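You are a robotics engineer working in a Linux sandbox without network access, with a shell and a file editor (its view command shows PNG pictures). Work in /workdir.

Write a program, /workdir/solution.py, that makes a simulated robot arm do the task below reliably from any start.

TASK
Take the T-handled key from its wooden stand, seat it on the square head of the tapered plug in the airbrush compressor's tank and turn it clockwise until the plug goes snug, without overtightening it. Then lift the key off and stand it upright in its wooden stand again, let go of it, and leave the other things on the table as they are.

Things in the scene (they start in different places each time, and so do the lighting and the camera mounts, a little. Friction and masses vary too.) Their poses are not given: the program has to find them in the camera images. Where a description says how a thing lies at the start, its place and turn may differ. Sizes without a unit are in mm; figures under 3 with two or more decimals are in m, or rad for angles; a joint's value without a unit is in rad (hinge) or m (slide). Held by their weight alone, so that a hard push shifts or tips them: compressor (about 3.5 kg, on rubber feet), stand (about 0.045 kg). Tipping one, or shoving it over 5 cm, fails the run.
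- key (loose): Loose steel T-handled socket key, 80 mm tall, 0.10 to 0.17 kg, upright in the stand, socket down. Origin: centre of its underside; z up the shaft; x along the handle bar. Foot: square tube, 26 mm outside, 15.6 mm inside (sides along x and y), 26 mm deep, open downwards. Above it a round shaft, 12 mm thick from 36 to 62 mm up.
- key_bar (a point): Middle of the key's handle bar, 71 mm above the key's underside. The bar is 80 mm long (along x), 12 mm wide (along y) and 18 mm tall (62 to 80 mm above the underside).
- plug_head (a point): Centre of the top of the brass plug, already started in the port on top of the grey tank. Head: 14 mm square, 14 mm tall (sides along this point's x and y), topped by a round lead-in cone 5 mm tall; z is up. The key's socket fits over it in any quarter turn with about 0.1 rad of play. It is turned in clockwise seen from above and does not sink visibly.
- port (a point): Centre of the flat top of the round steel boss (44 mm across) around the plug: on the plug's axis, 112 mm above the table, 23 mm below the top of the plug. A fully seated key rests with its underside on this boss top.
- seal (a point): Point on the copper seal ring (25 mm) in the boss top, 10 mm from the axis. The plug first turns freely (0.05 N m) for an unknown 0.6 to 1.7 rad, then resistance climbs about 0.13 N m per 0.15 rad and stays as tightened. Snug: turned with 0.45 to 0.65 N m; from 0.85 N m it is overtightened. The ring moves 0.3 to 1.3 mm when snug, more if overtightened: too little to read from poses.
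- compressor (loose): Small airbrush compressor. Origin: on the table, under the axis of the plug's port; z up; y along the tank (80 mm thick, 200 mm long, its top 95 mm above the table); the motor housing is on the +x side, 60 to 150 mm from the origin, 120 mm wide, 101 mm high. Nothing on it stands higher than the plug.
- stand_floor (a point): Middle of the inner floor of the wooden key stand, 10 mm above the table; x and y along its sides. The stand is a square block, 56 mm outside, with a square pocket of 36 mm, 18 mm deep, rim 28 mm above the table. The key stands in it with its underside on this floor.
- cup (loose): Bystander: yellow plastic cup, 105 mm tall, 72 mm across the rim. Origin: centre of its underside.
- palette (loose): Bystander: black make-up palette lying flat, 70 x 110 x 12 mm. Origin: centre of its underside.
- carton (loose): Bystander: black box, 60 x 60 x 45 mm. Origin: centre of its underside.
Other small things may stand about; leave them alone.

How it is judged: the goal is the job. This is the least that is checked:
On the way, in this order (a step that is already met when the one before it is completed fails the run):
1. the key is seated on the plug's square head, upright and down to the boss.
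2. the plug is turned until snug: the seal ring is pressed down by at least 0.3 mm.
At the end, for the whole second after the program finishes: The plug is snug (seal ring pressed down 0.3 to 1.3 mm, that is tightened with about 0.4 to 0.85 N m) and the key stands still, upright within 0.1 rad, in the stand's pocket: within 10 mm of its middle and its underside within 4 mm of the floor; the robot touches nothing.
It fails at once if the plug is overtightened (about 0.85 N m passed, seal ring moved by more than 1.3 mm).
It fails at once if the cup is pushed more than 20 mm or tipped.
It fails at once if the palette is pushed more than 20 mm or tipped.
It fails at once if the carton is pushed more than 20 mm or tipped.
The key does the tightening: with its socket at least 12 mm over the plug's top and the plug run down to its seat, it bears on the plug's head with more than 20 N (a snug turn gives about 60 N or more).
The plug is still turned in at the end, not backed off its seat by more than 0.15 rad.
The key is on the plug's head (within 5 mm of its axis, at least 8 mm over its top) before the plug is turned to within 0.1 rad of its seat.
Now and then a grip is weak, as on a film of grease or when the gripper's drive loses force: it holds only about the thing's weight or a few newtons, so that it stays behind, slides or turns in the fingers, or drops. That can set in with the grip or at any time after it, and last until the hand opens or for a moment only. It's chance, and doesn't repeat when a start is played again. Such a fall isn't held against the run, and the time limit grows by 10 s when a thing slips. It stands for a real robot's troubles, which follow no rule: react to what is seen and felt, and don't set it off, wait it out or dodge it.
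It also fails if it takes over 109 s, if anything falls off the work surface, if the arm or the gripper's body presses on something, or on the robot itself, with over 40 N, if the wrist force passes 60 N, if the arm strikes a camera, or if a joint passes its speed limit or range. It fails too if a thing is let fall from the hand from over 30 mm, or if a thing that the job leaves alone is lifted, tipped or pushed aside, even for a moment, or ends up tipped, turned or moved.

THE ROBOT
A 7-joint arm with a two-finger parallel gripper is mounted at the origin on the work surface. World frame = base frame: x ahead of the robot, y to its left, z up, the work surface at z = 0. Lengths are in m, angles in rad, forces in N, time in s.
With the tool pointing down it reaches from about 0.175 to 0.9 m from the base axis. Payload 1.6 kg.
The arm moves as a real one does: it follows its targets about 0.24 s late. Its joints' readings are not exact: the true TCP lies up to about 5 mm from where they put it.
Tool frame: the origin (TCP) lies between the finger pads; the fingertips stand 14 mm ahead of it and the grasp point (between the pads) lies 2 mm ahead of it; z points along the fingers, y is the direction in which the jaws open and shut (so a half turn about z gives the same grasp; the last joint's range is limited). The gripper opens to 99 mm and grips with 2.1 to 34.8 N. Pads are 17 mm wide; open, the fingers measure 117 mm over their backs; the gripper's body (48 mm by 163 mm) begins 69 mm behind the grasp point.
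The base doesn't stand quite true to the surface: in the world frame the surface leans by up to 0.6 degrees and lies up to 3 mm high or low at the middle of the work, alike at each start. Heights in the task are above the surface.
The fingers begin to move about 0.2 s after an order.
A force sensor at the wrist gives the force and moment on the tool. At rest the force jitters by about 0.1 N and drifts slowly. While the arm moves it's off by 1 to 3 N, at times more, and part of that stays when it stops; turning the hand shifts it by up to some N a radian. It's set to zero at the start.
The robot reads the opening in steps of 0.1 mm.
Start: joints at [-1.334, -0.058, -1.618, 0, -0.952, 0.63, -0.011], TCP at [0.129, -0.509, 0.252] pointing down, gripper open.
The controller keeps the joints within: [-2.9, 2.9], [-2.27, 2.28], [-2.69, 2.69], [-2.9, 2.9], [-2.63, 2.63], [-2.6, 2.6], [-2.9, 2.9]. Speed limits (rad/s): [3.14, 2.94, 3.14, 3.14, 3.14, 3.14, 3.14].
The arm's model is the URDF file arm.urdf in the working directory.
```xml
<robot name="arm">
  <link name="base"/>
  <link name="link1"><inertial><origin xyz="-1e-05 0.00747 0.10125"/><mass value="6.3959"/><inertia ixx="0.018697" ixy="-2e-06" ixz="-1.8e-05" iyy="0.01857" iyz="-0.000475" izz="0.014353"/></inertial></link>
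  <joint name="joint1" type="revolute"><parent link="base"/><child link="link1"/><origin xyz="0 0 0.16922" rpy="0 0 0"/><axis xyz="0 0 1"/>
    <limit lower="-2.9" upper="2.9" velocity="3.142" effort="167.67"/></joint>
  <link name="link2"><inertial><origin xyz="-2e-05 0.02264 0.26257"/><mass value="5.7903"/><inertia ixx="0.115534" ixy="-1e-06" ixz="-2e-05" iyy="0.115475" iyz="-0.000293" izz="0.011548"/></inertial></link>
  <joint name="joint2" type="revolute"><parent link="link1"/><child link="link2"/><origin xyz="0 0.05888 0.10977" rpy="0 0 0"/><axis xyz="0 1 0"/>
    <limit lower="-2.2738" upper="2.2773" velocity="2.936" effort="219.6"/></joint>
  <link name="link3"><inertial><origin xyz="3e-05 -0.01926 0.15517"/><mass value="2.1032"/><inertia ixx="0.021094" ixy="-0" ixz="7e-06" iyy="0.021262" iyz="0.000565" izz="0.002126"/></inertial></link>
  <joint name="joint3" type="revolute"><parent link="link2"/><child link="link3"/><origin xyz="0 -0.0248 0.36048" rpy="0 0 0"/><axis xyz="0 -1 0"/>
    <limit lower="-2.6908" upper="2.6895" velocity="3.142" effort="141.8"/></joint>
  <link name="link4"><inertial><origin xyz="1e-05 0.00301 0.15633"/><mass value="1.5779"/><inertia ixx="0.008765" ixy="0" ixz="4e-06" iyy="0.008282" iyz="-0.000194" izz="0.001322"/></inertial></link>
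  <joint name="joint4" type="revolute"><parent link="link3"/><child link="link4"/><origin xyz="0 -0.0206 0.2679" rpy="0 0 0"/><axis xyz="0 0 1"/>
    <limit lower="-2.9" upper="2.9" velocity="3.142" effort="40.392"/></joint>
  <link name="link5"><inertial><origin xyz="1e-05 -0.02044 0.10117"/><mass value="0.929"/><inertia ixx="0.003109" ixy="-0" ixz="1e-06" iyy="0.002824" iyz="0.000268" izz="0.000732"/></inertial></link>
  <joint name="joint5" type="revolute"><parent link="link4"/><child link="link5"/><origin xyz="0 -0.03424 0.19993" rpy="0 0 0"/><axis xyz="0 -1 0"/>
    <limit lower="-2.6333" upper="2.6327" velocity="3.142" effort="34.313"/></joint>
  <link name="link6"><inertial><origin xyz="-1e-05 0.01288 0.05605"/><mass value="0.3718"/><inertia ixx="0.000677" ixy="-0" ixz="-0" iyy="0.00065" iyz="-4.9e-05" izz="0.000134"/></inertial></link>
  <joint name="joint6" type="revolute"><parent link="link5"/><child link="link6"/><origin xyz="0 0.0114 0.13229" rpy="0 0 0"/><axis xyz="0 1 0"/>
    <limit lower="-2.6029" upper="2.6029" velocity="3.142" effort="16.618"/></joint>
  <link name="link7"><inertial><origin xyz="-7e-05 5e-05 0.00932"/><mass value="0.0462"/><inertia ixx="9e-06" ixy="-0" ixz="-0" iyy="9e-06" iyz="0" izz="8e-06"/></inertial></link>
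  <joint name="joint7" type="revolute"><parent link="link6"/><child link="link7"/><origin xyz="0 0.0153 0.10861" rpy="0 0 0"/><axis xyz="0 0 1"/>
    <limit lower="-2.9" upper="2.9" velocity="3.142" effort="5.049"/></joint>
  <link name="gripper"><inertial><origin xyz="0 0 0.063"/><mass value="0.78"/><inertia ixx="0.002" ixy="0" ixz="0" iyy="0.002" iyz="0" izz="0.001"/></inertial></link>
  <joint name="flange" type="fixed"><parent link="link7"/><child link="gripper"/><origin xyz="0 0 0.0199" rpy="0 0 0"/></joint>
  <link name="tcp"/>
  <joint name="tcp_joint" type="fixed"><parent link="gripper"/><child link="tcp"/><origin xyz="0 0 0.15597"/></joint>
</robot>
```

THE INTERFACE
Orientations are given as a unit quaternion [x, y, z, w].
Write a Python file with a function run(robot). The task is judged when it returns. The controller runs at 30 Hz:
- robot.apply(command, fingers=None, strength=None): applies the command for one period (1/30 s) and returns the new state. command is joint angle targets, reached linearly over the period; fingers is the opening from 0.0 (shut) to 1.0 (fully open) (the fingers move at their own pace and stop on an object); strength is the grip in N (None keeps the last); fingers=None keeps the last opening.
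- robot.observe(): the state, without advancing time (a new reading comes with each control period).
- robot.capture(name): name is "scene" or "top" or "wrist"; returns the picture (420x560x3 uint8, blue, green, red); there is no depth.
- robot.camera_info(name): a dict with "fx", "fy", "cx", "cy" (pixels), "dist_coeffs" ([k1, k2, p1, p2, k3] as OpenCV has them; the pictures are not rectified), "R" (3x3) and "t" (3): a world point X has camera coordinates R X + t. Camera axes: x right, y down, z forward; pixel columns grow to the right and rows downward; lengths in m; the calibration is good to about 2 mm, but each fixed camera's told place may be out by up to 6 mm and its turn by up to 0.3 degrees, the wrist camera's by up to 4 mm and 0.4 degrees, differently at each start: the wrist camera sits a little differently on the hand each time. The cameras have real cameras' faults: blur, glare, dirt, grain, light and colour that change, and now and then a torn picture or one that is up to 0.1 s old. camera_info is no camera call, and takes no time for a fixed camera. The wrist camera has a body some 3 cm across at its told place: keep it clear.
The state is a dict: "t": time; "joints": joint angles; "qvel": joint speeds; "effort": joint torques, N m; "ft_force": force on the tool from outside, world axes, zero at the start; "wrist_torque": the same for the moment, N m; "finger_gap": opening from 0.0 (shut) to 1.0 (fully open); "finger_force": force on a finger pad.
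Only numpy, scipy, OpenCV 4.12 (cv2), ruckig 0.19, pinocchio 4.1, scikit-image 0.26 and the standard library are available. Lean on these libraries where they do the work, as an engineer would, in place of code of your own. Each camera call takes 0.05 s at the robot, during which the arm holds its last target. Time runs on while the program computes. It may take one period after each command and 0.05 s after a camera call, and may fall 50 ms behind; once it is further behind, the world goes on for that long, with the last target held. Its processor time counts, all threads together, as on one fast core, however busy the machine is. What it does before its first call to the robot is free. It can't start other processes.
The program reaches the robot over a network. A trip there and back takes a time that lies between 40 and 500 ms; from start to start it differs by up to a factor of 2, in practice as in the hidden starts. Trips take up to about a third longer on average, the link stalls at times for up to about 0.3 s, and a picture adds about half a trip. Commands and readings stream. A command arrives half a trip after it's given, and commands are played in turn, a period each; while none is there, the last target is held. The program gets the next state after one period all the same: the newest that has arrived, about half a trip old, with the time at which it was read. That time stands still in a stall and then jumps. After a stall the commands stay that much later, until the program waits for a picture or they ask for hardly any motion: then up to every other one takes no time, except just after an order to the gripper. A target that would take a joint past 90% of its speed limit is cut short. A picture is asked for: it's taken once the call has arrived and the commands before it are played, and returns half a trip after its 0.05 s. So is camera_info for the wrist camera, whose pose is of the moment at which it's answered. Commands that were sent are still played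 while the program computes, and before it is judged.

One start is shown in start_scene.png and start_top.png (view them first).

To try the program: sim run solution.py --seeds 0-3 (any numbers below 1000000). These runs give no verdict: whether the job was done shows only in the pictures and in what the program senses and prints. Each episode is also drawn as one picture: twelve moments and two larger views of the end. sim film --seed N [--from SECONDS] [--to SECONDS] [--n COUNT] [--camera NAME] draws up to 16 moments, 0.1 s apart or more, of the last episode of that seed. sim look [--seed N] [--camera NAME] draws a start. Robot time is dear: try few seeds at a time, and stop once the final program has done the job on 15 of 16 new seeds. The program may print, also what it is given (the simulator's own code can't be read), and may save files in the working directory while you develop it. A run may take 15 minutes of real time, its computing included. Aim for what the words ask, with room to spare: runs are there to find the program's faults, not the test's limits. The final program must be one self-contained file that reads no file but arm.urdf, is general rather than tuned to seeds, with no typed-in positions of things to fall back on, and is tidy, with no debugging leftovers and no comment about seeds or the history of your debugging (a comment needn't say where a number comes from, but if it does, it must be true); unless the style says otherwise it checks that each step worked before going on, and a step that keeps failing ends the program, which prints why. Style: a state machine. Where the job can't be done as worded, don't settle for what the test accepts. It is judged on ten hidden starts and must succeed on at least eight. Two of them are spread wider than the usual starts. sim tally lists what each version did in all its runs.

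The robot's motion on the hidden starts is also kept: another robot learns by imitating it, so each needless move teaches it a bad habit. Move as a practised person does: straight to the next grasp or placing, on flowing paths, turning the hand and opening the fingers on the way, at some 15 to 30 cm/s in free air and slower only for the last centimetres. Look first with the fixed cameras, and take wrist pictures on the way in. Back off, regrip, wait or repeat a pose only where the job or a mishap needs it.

```bash
cd /workdir; ls -la; cat arm.urdf | head -5; sim --help; nproc; python3 --version
```

View /workdir/start_scene.png

View /workdir/start_top.png

```text
total 544
drwxr-xr-x  3 agent agent   4096 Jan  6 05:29 .
drwxr-xr-x 23 root  root    4096 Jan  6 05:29 ..
-rw-r--r--  1 agent agent   3472 Jan  1  1970 arm.urdf
drwxr-xr-x  2 agent agent   4096 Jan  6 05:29 pics
-rw-r--r--  1 agent agent 258483 Jan  1  1970 start_scene.png
-rw-r--r--  1 agent agent 275749 Jan  1  1970 start_top.png
<robot name="arm">
  <link name="base"/>
  <link name="link1"><inertial><origin xyz="-1e-05 0.00747 0.10125"/><mass value="6.3959"/><inertia ixx="0.018697" ixy="-2e-06" ixz="-1.8e-05" iyy="0.01857" iyz="-0.000475" izz="0.014353"/></inertial></link>
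  <joint name="joint1" type="revolute"><parent link="base"/><child link="link1"/><origin xyz="0 0 0.16922" rpy="0 0 0"/><axis xyz="0 0 1"/>
    <limit lower="-2.9" upper="2.9" velocity="3.142" effort="167.67"/></joint>
usage: sim [-h] {run,look,film,tally} ...

positional arguments:
  {run,look,film,tally}

options:
  -h, --help            show this help message and exit
4
Python 3.13.15
```

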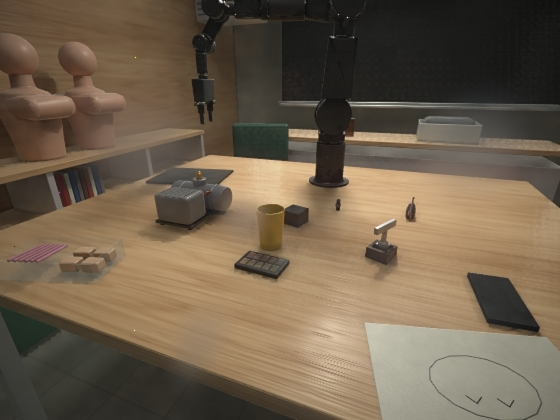

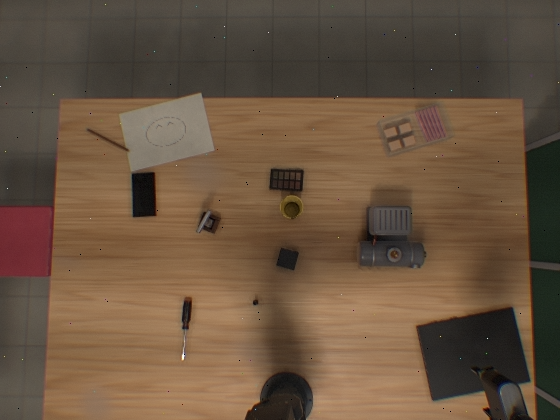

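```bash
cd /workdir; for c in run look film tally; do sim $c --help; done; ls pics; sim tally
```

```bash
cd /workdir; sim look --seed 1; sim look --seed 1 --camera wrist; ls -la pics . ; python3 -c "import cv2, pinocchio, ruckig, skimage, scipy; print('ok')"; python3 -c "import matplotlib"
```

```text
usage: sim run [-h] [--seeds SEEDS] [--film] program

positional arguments:
  program

options:
  -h, --help     show this help message and exit
  --seeds SEEDS
  --film
usage: sim look [-h] [--seed SEED] [--camera CAMERA]

options:
  -h, --help       show this help message and exit
  --seed SEED
  --camera CAMERA
usage: sim film [-h] [--seed SEED] [--from START] [--to STOP] [--n N]
                [--camera CAMERA]

options:
  -h, --help       show this help message and exit
  --seed SEED
  --from START
  --to STOP
  --n N
  --camera CAMERA
usage: sim tally [-h] [program]

positional arguments:
  program

options:
  -h, --help  show this help message and exit
no runs yet
```

```text
picture: /workdir/pics/look_1.png
picture: /workdir/pics/look_2.png
.:
total 544
drwxr-xr-x  3 agent agent   4096 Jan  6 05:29 .
drwxr-xr-x 23 root  root    4096 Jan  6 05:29 ..
-rw-r--r--  1 agent agent   3472 Jan  1  1970 arm.urdf
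drwxr-xr-x  2 agent agent   4096 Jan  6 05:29 pics
-rw-r--r--  1 agent agent 258483 Jan  1  1970 start_scene.png
-rw-r--r--  1 agent agent 275749 Jan  1  1970 start_top.png

pics:
total 520
drwxr-xr-x 2 agent agent   4096 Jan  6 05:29 .
drwxr-xr-x 3 agent agent   4096 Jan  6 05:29 ..
-rw-r--r-- 1 agent agent 243259 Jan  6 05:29 look_1.png
-rw-r--r-- 1 agent agent 275799 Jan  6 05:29 look_2.png
ok
Traceback (most recent call last):
  File "<string>", line 1, in <module>
    import matplotlib
ModuleNotFoundError: No module named 'matplotlib'
```

View /workdir/pics/look_1.png

View /workdir/pics/look_2.png

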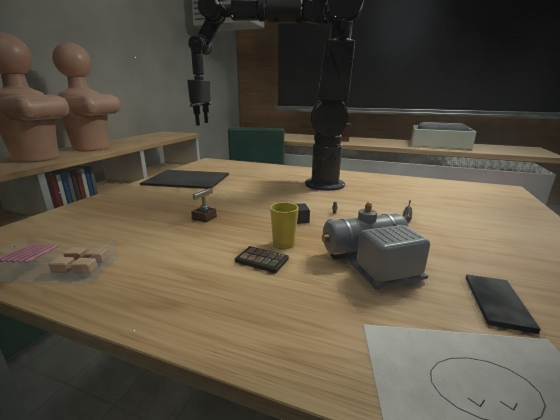

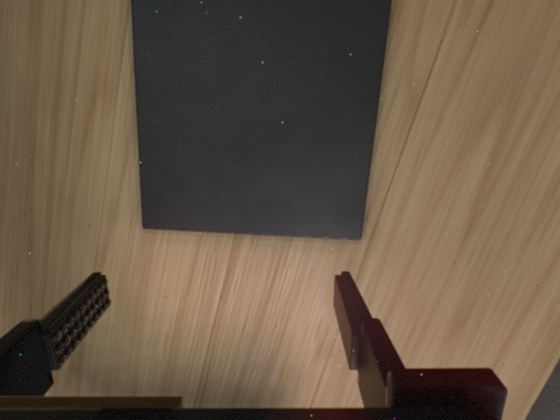

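```bash
cd /workdir; mkdir -p dev data; cat > dev/probe.py <<'E'
import numpy as np, cv2, pickle, time, os
def run(robot):
    s=robot.observe(); print(s)
    d={}
    for n in ['top','scene','wrist']:
        d[n]=[robot.capture(n) for _ in range(2)]
        print(n, robot.observe()['t'])
        d[n+'_info']=robot.camera_info(n)
        print(n, robot.observe()['t'], d[n+'_info'])
    d['state']=robot.observe()
    for i in range(5):
        print(robot.apply(s['joints'])['t'])
    k=len([f for f in os.listdir('/workdir/data') if f.startswith('probe')])
    pickle.dump(d,open(f'/workdir/data/probe_{time.time():.3f}.pkl','wb'))
E
sim run dev/probe.py --seeds 0-1; ls data
```

```bash
cd /workdir; for s in 2 3 4 5 6 7 8 9 10 11 12 13; do sim look --seed $s --camera top; done; ls pics
```

```text
seed 0: ran (3.23 s)
  peaks (forces smoothed over 0.04 s; joint_speed as a share of its limit): {'wrist_N': 0.01, 'joint_speed': 0.0}
  printed:
    {'t': 0.0, 'joints': array([-1.33430063e+00, -5.75912542e-02, -1.61771499e+00,  6.39998330e-05,
           -9.51952917e-01,  6.29807856e-01, -1.12963654e-02]), 'qvel': array([-7.22781253e-04, -3.58129020e-04, -5.89512293e-04, -4.04472621e-05,
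            9.84155864e-04,  1.71416405e-03,  2.34441699e-04]), 'effort': array([-1.11660571e-01, -2.04059193e+01,  2.23895418e+01, -5.65502633e-01,
            1.50100824e+00, -4.55109353e-03,  5.54981620e-02]), 'ft_force': array([0., 0., 0.]), 'wrist_torque': array([-0.00149189, -0.00096501, -0.00224404]), 'finger_force': 0.0, 'finger_gap': 1.0006053268765134}
    top 0.4417
    top 0.4417 {'fx': 377.475, 'fy': 377.06666666666666, 'cx': 287.94083333333333, 'cy': 210.02499999999998, 'dist_coeffs': array([-5.457e-02,  6.415e-02,  2.800e-04, -1.000e-05, -2.073e-02]), 'R': array([[-7.35594823e-03, -9.99972699e-01, -7.00543031e-04],
           [-9.97619767e-01,  7.38666905e-03, -6.85582766e-02],
           [ 6.85615796e-02,  1.94564442e-04, -9.97646867e-01]]), 't': array([-0.01384027,  0.60248604,  1.20049418])}
    scene 0.95
    scene 0.95 {'fx': 306.3141666666667, 'fy': 306.3141666666667, 'cx': 278.45000000000005, 'cy': 210.12416666666667, 'dist_coeffs': array([0., 0., 0., 0., 0.]), 'R': array([[-0.39008325,  0.92072292,  0.01021575],
           [ 0.36339575,  0.16413524, -0.91706224],
           [-0.84603699, -0.35401826, -0.39861321]]), 't': array([ 0.23083313, -0.12631175,  1.32993964])}
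    wrist 1.4833
    wrist 1.6333 {'fx': 378.34999999999997, 'fy': 378.175, 'cx': 280.375, 'cy': 209.85, 'dist_coeffs': array([-0.028 ,  0.0185,  0.    ,  0.    ,  0.    ]), 'R': array([[-9.69400473e-01, -2.45484397e-01, -3.66789932e-04],
           [-2.34169139e-01,  9.24266851e-01,  3.01488977e-01],
           [-7.36718280e-02,  2.92349448e-01, -9.53469592e-01]]), 't': array([-0.02266638,  0.46105218,  0.55336428])}
    1.65
    1.6833
    1.7333
    1.7667
    1.775
seed 1: ran (4.09 s)
  peaks (forces smoothed over 0.04 s; joint_speed as a share of its limit): {'wrist_N': 0.01, 'joint_speed': 0.0}
  printed:
    {'t': 0.0, 'joints': array([-1.33429834e+00, -5.75891522e-02, -1.61771818e+00,  6.17167772e-05,
           -9.51952269e-01,  6.29813923e-01, -1.13008989e-02]), 'qvel': array([-6.08692899e-04, -6.83854513e-05,  8.98991860e-04,  6.34493841e-04,
            1.08209008e-03,  1.12195642e-03,  4.57961579e-04]), 'effort': array([-1.03564966e-01, -2.03456803e+01,  2.24185009e+01, -4.93794853e-01,
            1.55466837e+00,  1.85848991e-02,  5.45549814e-02]), 'ft_force': array([0., 0., 0.]), 'wrist_torque': array([ 0.00221444, -0.00506654,  0.00149899]), 'finger_force': 0.0, 'finger_gap': 1.0006053268765134}
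    top 0.6583
    top 0.6583 {'fx': 377.475, 'fy': 377.06666666666666, 'cx': 287.94083333333333, 'cy': 210.02499999999998, 'dist_coeffs': array([-5.457e-02,  6.415e-02,  2.800e-04, -1.000e-05, -2.073e-02]), 'R': array([[-0.02013986, -0.99978398, -0.00513652],
           [-0.99671283,  0.0204807 , -0.07838421],
           [ 0.07847248,  0.00354099, -0.99690999]]), 't': array([0.00855525, 0.59838653, 1.21683883])}
    scene 1.425
    scene 1.425 {'fx': 306.3141666666667, 'fy': 306.3141666666667, 'cx': 278.45000000000005, 'cy': 210.12416666666667, 'dist_coeffs': array([0., 0., 0., 0., 0.]), 'R': array([[-0.35218977,  0.93586958,  0.01051218],
           [ 0.34107017,  0.13879601, -0.9297348 ],
           [-0.87156956, -0.32385769, -0.36807973]]), 't': array([ 0.20004428, -0.11961224,  1.32258761])}
    wrist 2.1417
    wrist 2.4167 {'fx': 378.34999999999997, 'fy': 378.175, 'cx': 280.375, 'cy': 209.85, 'dist_coeffs': array([-0.028 ,  0.0185,  0.    ,  0.    ,  0.    ]), 'R': array([[-9.69400473e-01, -2.45484396e-01, -3.66664819e-04],
           [-2.34169108e-01,  9.24266886e-01,  3.01488891e-01],
           [-7.36719223e-02,  2.92349335e-01, -9.53469619e-01]]), 't': array([-0.02266714,  0.46105138,  0.5533673 ])}
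    2.45
    2.475
    2.5083
    2.5417
    2.5583
seed 0 drawn, picture: /workdir/pics/film_2_0.png
seed 1 drawn, picture: /workdir/pics/film_2_1.png
2 run
probe_1799213392.000.pkl
probe_1799213392.329.pkl
```

```text
picture: /workdir/pics/look_3.png
picture: /workdir/pics/look_4.png
picture: /workdir/pics/look_5.png
picture: /workdir/pics/look_6.png
picture: /workdir/pics/look_7.png
picture: /workdir/pics/look_8.png
picture: /workdir/pics/look_9.png
picture: /workdir/pics/look_10.png
picture: /workdir/pics/look_11.png
picture: /workdir/pics/look_12.png
picture: /workdir/pics/look_13.png
picture: /workdir/pics/look_14.png
film_2_0.png
film_2_1.png
look_1.png
look_10.png
look_11.png
look_12.png
look_13.png
look_14.png
look_2.png
look_3.png
look_4.png
look_5.png
look_6.png
look_7.png
look_8.png
look_9.png
```

```bash
cd /workdir; python3 -c "
import cv2,numpy as np
ims=[cv2.imread(f'pics/look_{i}.png')[90:390,80:500] for i in range(3,15)]
print(ims[0].shape)
cv2.imwrite('data/m.png',np.vstack([np.hstack(ims[i*4:i*4+4]) for i in range(3)]))"
```

View /workdir/data/m.png

View /workdir/pics/film_2_0.png

```text
(300, 420, 3)
```

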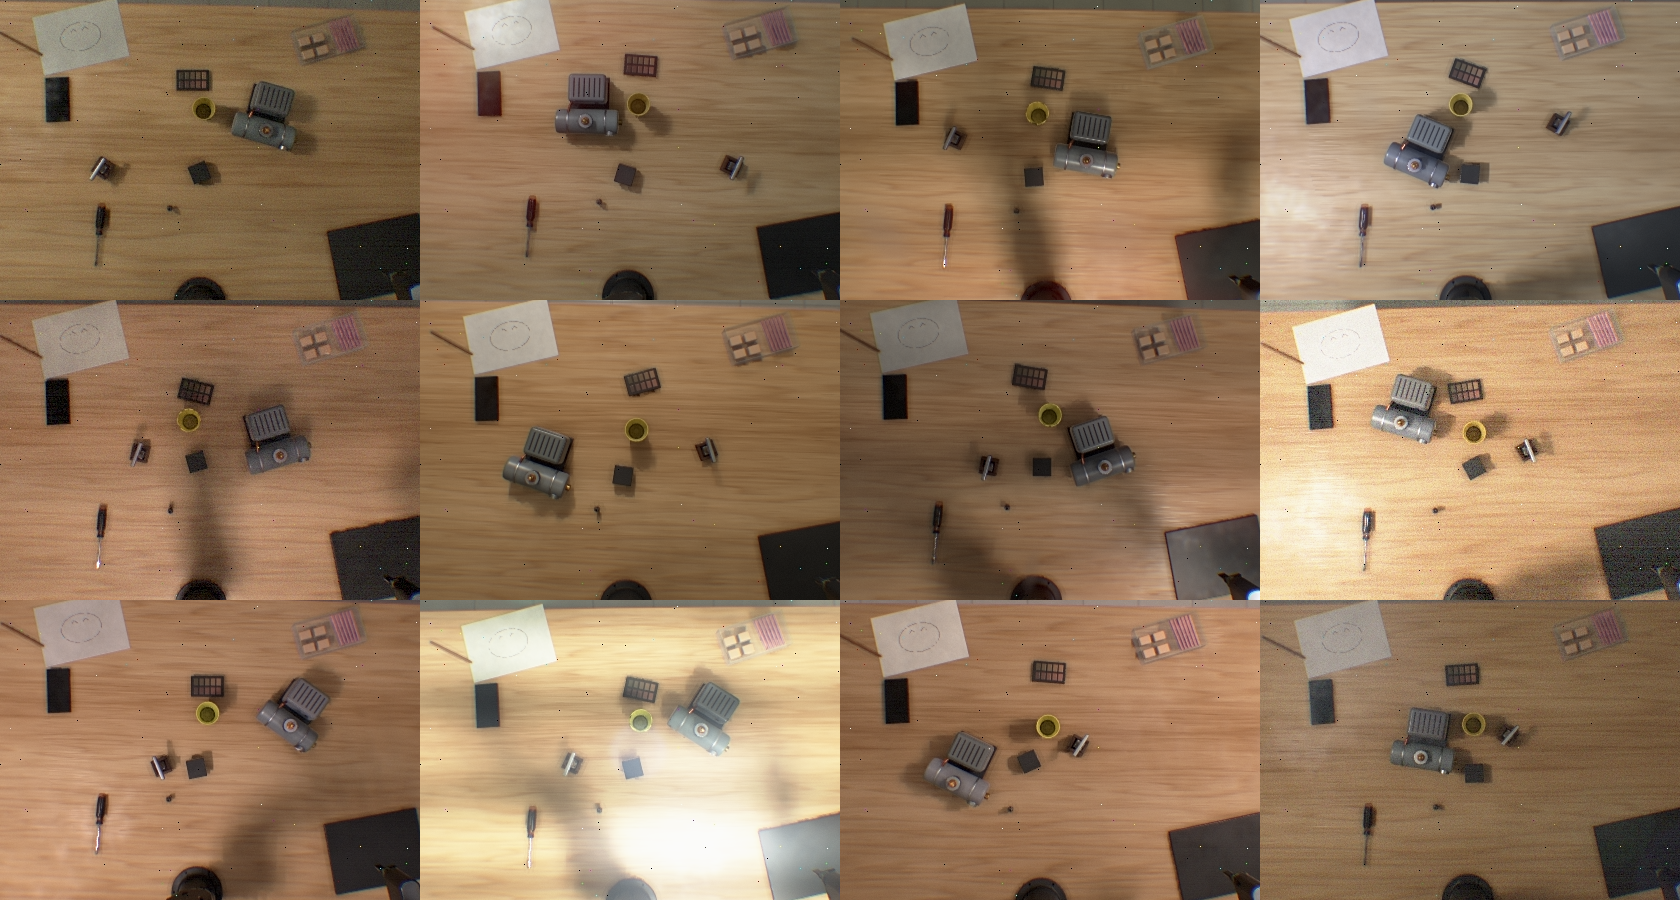

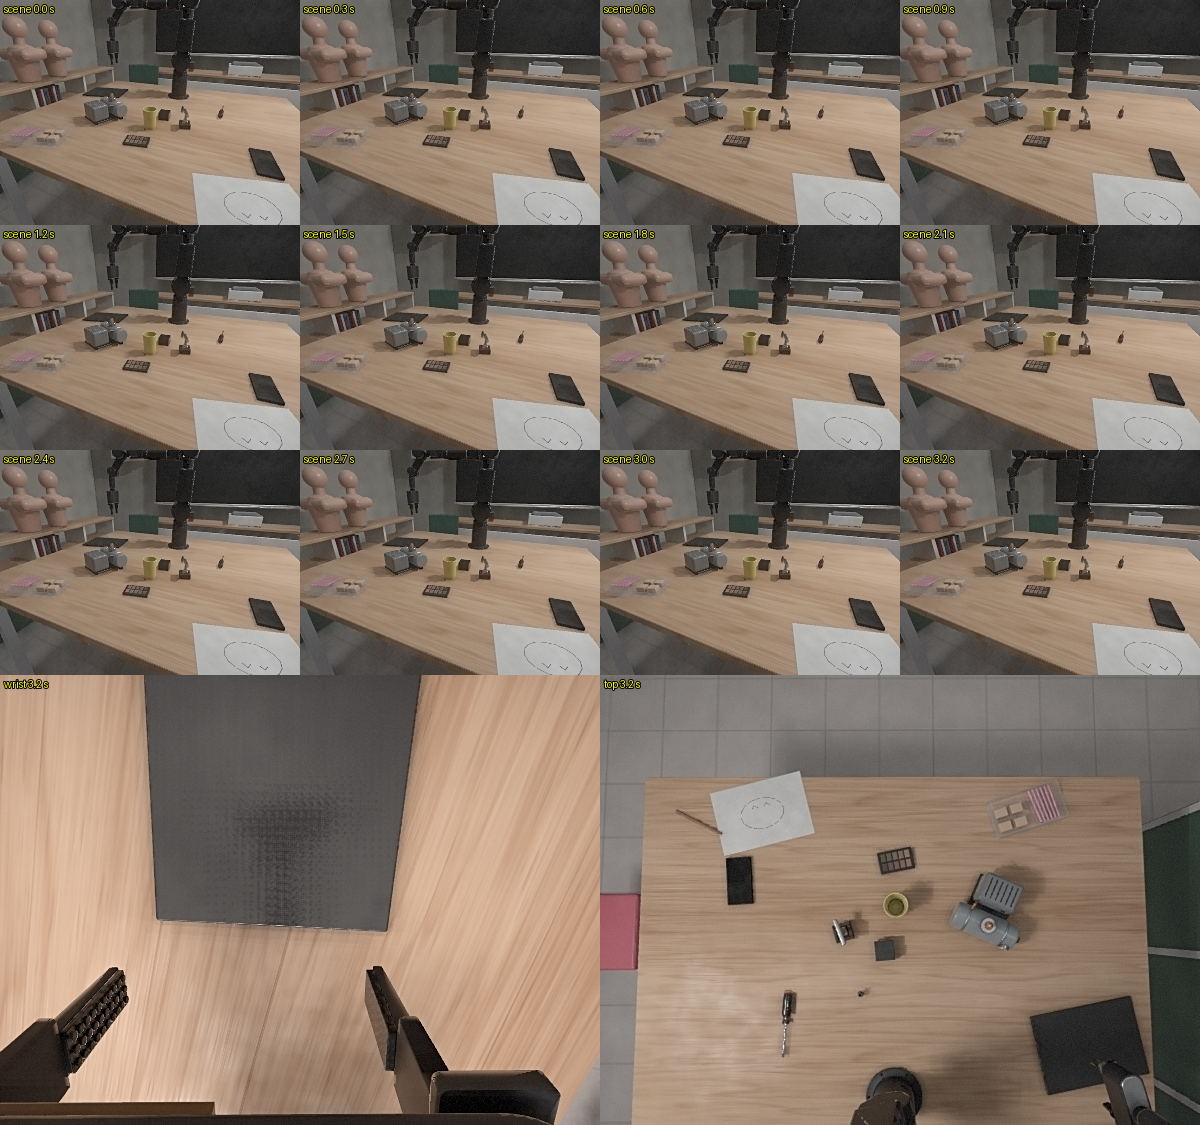

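```bash
cd /workdir; cat > dev/k.py <<'E'
import numpy as np, pinocchio as pin, pickle, glob, cv2
np.set_printoptions(precision=4,suppress=True)
m=pin.buildModelFromUrdf('arm.urdf'); d=m.createData(); f=m.getFrameId('tcp')
for i,p in enumerate(sorted(glob.glob('data/probe*'))):
    D=pickle.load(open(p,'rb'))
    pin.framesForwardKinematics(m,d,D['state']['joints']); T=d.oMf[f].homogeneous; print(T)
    for n in ['top','scene','wrist']:
        I=D[n+'_info']; C=np.eye(4); C[:3,:3]=I['R'].T; C[:3,3]=-I['R'].T@I['t']
        print(n,C[:3,3])
    print(np.linalg.inv(T)@C)
    cv2.imwrite(f'data/p{i}.png',np.hstack([cv2.resize(D['top'][0][150:300,160:420],None,fx=4,fy=4,interpolation=cv2.INTER_CUBIC),cv2.resize(D['scene'][0][150:300,150:440],None,fx=4,fy=4,interpolation=cv2.INTER_CUBIC)]))
cv2.imwrite('data/m.png',np.vstack([cv2.imread(f'data/p{i}.png') for i in range(2)]))
E
python3 dev/k.py
```

View /workdir/data/m.png

```text
[[-0.2453  0.9695 -0.      0.1288]
 [ 0.9695  0.2453  0.0003 -0.5089]
 [ 0.0003  0.0001 -1.      0.2525]
 [ 0.      0.      0.      1.    ]]
top [ 0.5011 -0.008   1.26  ]
scene [1.264  0.2577 0.3735]
wrist [ 0.1268 -0.5935  0.3886]
[[-0.0002  0.9536  0.3012 -0.0815]
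 [-1.     -0.0003  0.0002 -0.0227]
 [ 0.0003 -0.3012  0.9536 -0.1362]
 [ 0.      0.      0.      1.    ]]
[[-0.2453  0.9695 -0.      0.1288]
 [ 0.9695  0.2453  0.0003 -0.5089]
 [ 0.0003  0.0001 -1.      0.2525]
 [ 0.      0.      0.      1.    ]]
top [ 0.5186 -0.0185  1.239 ]
scene [1.2611 0.279  0.4119]
wrist [ 0.1268 -0.5935  0.3886]
[[-0.0002  0.9536  0.3012 -0.0815]
 [-1.     -0.0003  0.0002 -0.0227]
 [ 0.0003 -0.3012  0.9536 -0.1362]
 [ 0.      0.      0.      1.    ]]
```

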